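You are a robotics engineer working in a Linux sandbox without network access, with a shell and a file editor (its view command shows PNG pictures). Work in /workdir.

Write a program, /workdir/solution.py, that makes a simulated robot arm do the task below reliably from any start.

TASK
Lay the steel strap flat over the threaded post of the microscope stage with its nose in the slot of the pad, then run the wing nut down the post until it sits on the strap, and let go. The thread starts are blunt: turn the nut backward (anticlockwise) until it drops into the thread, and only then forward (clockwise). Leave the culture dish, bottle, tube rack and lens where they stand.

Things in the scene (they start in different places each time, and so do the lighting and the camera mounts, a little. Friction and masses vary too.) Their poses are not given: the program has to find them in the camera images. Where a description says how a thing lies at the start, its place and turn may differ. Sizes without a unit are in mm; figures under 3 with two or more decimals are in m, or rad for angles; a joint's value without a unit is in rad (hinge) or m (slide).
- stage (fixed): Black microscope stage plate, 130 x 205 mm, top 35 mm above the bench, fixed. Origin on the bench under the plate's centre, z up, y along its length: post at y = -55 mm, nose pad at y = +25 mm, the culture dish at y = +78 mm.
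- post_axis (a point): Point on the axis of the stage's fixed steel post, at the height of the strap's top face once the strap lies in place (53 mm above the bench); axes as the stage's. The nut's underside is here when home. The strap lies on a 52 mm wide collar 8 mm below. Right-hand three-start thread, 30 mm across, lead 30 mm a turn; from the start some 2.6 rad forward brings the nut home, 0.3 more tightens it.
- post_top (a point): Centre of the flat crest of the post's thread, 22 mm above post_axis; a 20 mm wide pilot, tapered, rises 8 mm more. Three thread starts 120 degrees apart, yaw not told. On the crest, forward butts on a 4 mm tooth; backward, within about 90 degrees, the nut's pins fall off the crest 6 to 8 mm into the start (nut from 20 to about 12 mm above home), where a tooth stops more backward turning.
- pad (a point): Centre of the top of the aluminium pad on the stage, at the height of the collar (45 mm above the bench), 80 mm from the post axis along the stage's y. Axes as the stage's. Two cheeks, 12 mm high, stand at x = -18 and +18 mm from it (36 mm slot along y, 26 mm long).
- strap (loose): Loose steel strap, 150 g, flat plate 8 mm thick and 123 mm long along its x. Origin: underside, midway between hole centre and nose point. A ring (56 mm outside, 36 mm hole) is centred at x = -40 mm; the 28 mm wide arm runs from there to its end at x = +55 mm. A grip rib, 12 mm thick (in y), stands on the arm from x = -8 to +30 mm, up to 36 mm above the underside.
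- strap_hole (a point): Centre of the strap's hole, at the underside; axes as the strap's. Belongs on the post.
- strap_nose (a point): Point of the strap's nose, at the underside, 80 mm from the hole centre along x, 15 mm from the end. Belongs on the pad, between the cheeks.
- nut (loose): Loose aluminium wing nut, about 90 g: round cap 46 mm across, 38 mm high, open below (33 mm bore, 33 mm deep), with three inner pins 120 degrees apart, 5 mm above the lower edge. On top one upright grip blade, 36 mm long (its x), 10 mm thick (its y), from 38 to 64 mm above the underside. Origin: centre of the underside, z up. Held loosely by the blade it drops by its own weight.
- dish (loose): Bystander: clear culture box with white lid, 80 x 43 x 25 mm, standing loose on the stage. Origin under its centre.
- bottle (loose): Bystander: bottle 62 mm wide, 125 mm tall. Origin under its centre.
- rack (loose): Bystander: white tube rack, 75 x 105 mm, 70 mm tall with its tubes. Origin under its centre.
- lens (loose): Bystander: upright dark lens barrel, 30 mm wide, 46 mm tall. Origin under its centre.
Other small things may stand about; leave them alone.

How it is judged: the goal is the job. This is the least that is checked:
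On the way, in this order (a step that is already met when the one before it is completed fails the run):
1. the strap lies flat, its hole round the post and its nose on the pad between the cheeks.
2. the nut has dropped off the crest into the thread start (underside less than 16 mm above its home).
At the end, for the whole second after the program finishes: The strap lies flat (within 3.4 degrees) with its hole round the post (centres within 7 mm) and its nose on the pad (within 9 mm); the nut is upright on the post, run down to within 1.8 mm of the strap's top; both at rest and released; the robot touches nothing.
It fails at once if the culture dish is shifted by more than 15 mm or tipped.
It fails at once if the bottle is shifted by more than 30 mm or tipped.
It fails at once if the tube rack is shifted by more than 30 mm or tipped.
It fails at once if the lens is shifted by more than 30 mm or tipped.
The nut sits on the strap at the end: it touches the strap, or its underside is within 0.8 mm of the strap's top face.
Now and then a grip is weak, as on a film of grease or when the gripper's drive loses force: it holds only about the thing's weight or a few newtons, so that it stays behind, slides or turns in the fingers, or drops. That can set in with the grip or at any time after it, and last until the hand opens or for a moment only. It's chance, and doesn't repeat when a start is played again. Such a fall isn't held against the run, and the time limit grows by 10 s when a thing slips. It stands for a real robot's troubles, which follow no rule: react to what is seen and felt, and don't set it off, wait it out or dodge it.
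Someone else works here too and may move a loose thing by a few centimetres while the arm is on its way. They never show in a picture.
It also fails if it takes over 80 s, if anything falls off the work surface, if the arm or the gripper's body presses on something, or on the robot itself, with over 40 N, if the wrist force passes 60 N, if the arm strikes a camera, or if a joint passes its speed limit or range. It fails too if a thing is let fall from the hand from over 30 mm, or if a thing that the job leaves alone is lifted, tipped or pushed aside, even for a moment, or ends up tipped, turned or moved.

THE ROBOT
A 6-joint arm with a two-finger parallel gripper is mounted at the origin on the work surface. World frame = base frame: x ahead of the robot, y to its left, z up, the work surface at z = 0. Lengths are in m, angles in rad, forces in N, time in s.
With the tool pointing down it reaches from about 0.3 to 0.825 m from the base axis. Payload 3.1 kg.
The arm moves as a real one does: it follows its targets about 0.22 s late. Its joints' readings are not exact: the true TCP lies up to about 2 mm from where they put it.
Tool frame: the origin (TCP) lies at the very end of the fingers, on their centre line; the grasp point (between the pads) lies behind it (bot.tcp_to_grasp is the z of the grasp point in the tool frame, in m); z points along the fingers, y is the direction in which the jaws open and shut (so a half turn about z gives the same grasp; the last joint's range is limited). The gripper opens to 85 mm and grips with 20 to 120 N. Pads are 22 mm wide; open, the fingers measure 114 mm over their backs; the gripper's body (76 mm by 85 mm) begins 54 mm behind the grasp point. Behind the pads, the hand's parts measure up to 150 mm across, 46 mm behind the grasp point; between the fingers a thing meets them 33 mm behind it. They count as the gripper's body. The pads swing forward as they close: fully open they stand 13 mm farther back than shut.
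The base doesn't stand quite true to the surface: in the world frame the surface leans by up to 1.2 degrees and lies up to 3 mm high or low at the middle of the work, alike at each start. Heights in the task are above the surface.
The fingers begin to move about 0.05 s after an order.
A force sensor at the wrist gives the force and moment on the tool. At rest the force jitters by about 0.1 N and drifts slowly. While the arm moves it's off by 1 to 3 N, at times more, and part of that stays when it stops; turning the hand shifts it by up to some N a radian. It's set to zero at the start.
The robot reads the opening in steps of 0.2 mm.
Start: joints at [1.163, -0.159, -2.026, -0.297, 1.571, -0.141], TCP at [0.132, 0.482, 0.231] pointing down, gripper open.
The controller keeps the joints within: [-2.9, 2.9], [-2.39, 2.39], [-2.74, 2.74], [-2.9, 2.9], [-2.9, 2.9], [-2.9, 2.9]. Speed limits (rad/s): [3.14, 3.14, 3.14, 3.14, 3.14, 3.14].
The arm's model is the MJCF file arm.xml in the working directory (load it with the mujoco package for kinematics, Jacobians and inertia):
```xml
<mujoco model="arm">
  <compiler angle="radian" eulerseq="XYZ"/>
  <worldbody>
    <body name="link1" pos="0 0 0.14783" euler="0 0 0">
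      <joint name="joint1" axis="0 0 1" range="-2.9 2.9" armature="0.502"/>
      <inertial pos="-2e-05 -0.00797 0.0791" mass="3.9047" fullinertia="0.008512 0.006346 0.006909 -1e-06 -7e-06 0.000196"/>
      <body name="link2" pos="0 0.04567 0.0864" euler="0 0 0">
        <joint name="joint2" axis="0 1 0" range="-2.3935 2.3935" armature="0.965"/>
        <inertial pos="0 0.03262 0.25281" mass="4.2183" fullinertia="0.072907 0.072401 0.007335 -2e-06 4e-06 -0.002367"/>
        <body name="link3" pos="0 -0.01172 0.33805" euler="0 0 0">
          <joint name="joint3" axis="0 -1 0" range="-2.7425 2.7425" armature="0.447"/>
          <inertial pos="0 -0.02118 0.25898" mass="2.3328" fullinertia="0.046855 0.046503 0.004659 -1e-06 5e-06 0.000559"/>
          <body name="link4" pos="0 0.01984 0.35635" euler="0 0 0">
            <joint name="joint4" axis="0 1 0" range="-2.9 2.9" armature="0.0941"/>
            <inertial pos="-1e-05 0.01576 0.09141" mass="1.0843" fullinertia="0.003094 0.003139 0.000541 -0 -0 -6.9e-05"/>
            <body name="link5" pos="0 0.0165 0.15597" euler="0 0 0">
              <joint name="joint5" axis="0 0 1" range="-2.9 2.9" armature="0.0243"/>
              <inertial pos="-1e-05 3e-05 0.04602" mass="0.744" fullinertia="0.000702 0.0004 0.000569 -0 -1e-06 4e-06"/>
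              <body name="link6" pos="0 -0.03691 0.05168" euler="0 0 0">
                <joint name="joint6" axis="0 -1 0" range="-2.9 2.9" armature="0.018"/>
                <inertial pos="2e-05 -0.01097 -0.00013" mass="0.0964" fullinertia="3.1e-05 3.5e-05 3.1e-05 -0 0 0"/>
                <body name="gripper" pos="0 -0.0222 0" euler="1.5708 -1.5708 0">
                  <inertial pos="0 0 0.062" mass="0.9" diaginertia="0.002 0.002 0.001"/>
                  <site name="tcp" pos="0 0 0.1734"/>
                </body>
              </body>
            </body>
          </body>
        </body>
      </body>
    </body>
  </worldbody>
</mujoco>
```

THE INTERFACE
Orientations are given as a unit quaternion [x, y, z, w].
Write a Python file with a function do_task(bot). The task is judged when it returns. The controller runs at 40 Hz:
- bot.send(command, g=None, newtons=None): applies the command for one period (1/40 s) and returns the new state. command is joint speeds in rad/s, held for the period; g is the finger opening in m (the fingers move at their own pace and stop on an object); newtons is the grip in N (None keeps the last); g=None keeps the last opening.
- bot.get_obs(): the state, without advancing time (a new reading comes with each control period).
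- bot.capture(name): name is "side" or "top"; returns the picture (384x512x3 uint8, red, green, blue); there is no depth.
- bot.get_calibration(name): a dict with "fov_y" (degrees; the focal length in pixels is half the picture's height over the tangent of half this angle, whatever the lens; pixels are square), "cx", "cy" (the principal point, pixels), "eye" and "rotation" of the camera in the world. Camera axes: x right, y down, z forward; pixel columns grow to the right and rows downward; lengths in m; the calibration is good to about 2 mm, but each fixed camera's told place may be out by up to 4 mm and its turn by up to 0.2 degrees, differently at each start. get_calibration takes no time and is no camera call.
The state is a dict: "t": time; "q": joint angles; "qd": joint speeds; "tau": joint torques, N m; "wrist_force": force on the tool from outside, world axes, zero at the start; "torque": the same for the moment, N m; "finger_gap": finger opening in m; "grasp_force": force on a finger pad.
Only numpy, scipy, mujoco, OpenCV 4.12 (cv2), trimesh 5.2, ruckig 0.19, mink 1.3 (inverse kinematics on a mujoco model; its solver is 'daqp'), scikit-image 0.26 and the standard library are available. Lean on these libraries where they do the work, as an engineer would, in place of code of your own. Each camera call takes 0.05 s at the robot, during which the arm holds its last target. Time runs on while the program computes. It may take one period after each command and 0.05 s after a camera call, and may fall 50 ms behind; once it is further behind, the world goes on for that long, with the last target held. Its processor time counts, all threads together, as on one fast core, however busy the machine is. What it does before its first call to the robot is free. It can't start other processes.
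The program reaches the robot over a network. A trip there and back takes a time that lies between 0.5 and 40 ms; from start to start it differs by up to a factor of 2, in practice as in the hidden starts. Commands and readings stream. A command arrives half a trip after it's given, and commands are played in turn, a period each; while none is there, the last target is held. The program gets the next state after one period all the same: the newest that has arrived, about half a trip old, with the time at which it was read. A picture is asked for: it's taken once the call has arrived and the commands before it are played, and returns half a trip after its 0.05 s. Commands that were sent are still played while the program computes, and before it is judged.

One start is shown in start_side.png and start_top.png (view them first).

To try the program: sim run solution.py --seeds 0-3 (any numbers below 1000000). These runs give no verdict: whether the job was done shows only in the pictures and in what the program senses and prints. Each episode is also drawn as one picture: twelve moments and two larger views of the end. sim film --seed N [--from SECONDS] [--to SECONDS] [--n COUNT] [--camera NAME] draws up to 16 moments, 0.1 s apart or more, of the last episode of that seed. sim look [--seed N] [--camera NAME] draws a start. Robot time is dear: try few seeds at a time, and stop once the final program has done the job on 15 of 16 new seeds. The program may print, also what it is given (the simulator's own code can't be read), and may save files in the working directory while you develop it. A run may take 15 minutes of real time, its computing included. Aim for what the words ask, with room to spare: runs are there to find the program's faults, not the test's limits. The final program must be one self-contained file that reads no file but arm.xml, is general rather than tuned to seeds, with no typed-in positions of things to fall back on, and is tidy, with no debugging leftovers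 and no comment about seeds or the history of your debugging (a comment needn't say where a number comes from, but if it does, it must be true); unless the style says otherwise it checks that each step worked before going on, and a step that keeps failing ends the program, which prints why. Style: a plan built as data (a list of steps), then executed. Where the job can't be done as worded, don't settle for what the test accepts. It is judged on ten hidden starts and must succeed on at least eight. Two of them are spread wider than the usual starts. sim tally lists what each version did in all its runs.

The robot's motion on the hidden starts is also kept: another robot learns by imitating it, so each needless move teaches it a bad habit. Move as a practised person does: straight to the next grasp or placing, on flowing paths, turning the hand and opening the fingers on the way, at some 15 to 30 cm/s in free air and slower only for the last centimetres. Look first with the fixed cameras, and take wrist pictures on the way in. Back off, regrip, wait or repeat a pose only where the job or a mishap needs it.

View /workdir/start_side.png

View /workdir/start_top.png

```bash
cd /workdir; ls -la; cat arm.xml; sim --help; nproc; python -V
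```

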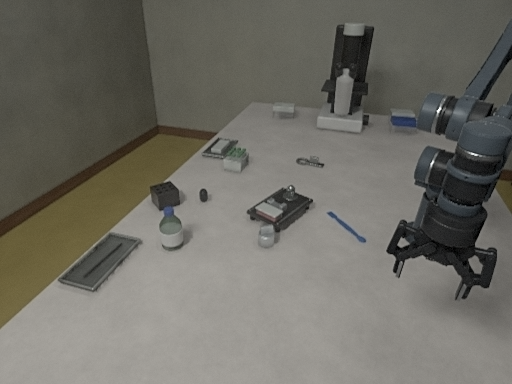

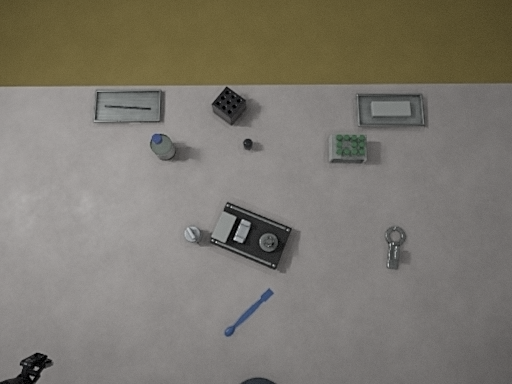

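```text
total 480
drwxr-xr-x  3 agent agent   4096 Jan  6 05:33 .
drwxr-xr-x 23 root  root    4096 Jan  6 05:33 ..
-rw-r--r--  1 agent agent   2083 Jan  1  1970 arm.xml
drwxr-xr-x  2 agent agent   4096 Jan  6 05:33 pics
-rw-r--r--  1 agent agent 239639 Jan  1  1970 start_side.png
-rw-r--r--  1 agent agent 232624 Jan  1  1970 start_top.png
<mujoco model="arm">
  <compiler angle="radian" eulerseq="XYZ"/>
  <worldbody>
    <body name="link1" pos="0 0 0.14783" euler="0 0 0">
      <joint name="joint1" axis="0 0 1" range="-2.9 2.9" armature="0.502"/>
      <inertial pos="-2e-05 -0.00797 0.0791" mass="3.9047" fullinertia="0.008512 0.006346 0.006909 -1e-06 -7e-06 0.000196"/>
      <body name="link2" pos="0 0.04567 0.0864" euler="0 0 0">
        <joint name="joint2" axis="0 1 0" range="-2.3935 2.3935" armature="0.965"/>
        <inertial pos="0 0.03262 0.25281" mass="4.2183" fullinertia="0.072907 0.072401 0.007335 -2e-06 4e-06 -0.002367"/>
        <body name="link3" pos="0 -0.01172 0.33805" euler="0 0 0">
          <joint name="joint3" axis="0 -1 0" range="-2.7425 2.7425" armature="0.447"/>
          <inertial pos="0 -0.02118 0.25898" mass="2.3328" fullinertia="0.046855 0.046503 0.004659 -1e-06 5e-06 0.000559"/>
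          <body name="link4" pos="0 0.01984 0.35635" euler="0 0 0">
            <joint name="joint4" axis="0 1 0" range="-2.9 2.9" armature="0.0941"/>
            <inertial pos="-1e-05 0.01576 0.09141" mass="1.0843" fullinertia="0.003094 0.003139 0.000541 -0 -0 -6.9e-05"/>
            <body name="link5" pos="0 0.0165 0.15597" euler="0 0 0">
              <joint name="joint5" axis="0 0 1" range="-2.9 2.9" armature="0.0243"/>
              <inertial pos="-1e-05 3e-05 0.04602" mass="0.744" fullinertia="0.000702 0.0004 0.000569 -0 -1e-06 4e-06"/>
              <body name="link6" pos="0 -0.03691 0.05168" euler="0 0 0">
                <joint name="joint6" axis="0 -1 0" range="-2.9 2.9" armature="0.018"/>
                <inertial pos="2e-05 -0.01097 -0.00013" mass="0.0964" fullinertia="3.1e-05 3.5e-05 3.1e-05 -0 0 0"/>
                <body name="gripper" pos="0 -0.0222 0" euler="1.5708 -1.5708 0">
                  <inertial pos="0 0 0.062" mass="0.9" diaginertia="0.002 0.002 0.001"/>
                  <site name="tcp" pos="0 0 0.1734"/>
                </body>
              </body>
            </body>
          </body>
        </body>
      </body>
    </body>
  </worldbody>
</mujoco>usage: sim [-h] {run,look,film,tally} ...

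positional arguments:
  {run,look,film,tally}

options:
  -h, --help            show this help message and exit
4
Python 3.13.15
```

```bash
cd /workdir; sim run --help; sim look --help; sim film --help; sim tally; ls pics
cat > probe.py <<'E'
import numpy as np, cv2, pickle, time, os
def do_task(bot):
    print([a for a in dir(bot) if not a.startswith('_')], bot.tcp_to_grasp)
    print(bot.get_obs())
    d={}
    for n in ('top','side'):
        d[n+'_cal']=bot.get_calibration(n); print(d[n+'_cal'])
        d[n]=[bot.capture(n) for _ in range(4)]
    print(bot.get_obs())
    os.makedirs('data',exist_ok=True)
    pickle.dump(d,open('data/p%d.pkl'%len(os.listdir('data')),'wb'))
E
sim run probe.py --seeds 0; ls . data pics
```

```text
usage: sim run [-h] [--seeds SEEDS] [--film] program

positional arguments:
  program

options:
  -h, --help     show this help message and exit
  --seeds SEEDS
  --film
usage: sim look [-h] [--seed SEED] [--camera CAMERA]

options:
  -h, --help       show this help message and exit
  --seed SEED
  --camera CAMERA
usage: sim film [-h] [--seed SEED] [--from START] [--to STOP] [--n N]
                [--camera CAMERA]

options:
  -h, --help       show this help message and exit
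  --seed SEED
  --from START
  --to STOP
  --n N
  --camera CAMERA
no runs yet
seed 0: ran (2.02 s)
  peaks (forces smoothed over 0.04 s; joint_speed as a share of its limit): {'wrist_N': 0.05, 'joint_speed': 0.0}
  printed:
    ['IKError', 'capture', 'get_calibration', 'get_obs', 'send', 'tcp_to_grasp'] -0.0187
    {'t': 0.0, 'q': array([ 1.16529842, -0.15849411, -2.03289695, -0.28942524,  1.5731487 ,
           -0.14101998]), 'qd': array([ 0.00116009, -0.0014384 , -0.00165054, -0.00069495, -0.00144083,
           -0.00036652]), 'tau': array([-1.16321059e-01, -2.35255336e+01,  1.82258340e+01, -4.43709439e+00,
           -5.16786089e-03,  4.37652969e-03]), 'wrist_force': array([0., 0., 0.]), 'torque': array([-6.80217357e-05, -9.57087552e-04,  5.78952214e-04]), 'grasp_force': 0.0, 'finger_gap': 0.085442}
    {'fov_y': 50.83154273804575, 'cx': 256.1990789941608, 'cy': 191.1452386034839, 'eye': array([ 0.37628313, -0.01640935,  1.19409269]), 'rotation': array([-0.70214316,  0.70626637, -0.06418297,  0.06374432])}
    {'fov_y': 59.021969545737655, 'cx': 253.66702947951694, 'cy': 188.97913795349, 'eye': array([0.28357759, 0.93257847, 0.64121112]), 'rotation': array([-0.14341128,  0.85346498, -0.49608595,  0.07021007])}
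    {'t': 0.7, 'q': array([ 1.16529132, -0.15860811, -2.03290808, -0.28944085,  1.57315376,
           -0.14099232]), 'qd': array([ 0.00046972,  0.00085717, -0.00076763,  0.00055845,  0.00075684,
           -0.00034289]), 'tau': array([-1.19316720e-01, -2.35625457e+01,  1.82179229e+01, -4.42897694e+00,
           -1.21231162e-02,  4.54434817e-03]), 'wrist_force': array([-0.16389355, -0.09665225,  0.06091136]), 'torque': array([-0.00304725,  0.00902445,  0.00777748]), 'grasp_force': 0.0, 'finger_gap': 0.085442}
1 run
.:
arm.xml
data
pics
probe.py
start_side.png
start_top.png

data:
p0.pkl

pics:
```

```bash
cd /workdir; sim look --seed 1; sim look --seed 2 --camera top; sim look --seed 2 --camera wrist; ls -la pics .
python -c "
import pickle,cv2,numpy as np
d=pickle.load(open('data/p0.pkl','rb'))
for n in ('top','side'):
    a=np.array(d[n],float); print(a.std(0).mean())
    cv2.imwrite('t_%s.png'%n,cv2.resize(d[n][0][...,::-1],None,fx=3,fy=3,interpolation=cv2.INTER_CUBIC))
"
```

View /workdir/t_top.png

View /workdir/t_side.png

```text
picture: /workdir/pics/look_1.png
picture: /workdir/pics/look_2.png
.:
total 488
drwxr-xr-x  4 agent agent   4096 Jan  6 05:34 .
drwxr-xr-x 23 root  root    4096 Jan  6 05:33 ..
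-rw-r--r--  1 agent agent   2083 Jan  1  1970 arm.xml
drwxr-xr-x  2 agent agent   4096 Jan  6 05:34 data
drwxr-xr-x  2 agent agent   4096 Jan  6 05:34 pics
-rw-r--r--  1 agent agent    442 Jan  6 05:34 probe.py
-rw-r--r--  1 agent agent 239639 Jan  1  1970 start_side.png
-rw-r--r--  1 agent agent 232624 Jan  1  1970 start_top.png

pics:
total 476
drwxr-xr-x 2 agent agent   4096 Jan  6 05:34 .
drwxr-xr-x 4 agent agent   4096 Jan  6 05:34 ..
-rw-r--r-- 1 agent agent 240588 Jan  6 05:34 look_1.png
-rw-r--r-- 1 agent agent 233904 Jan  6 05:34 look_2.png
1.4335681759896977
1.197597771052263
refused: cameras: side, top
```

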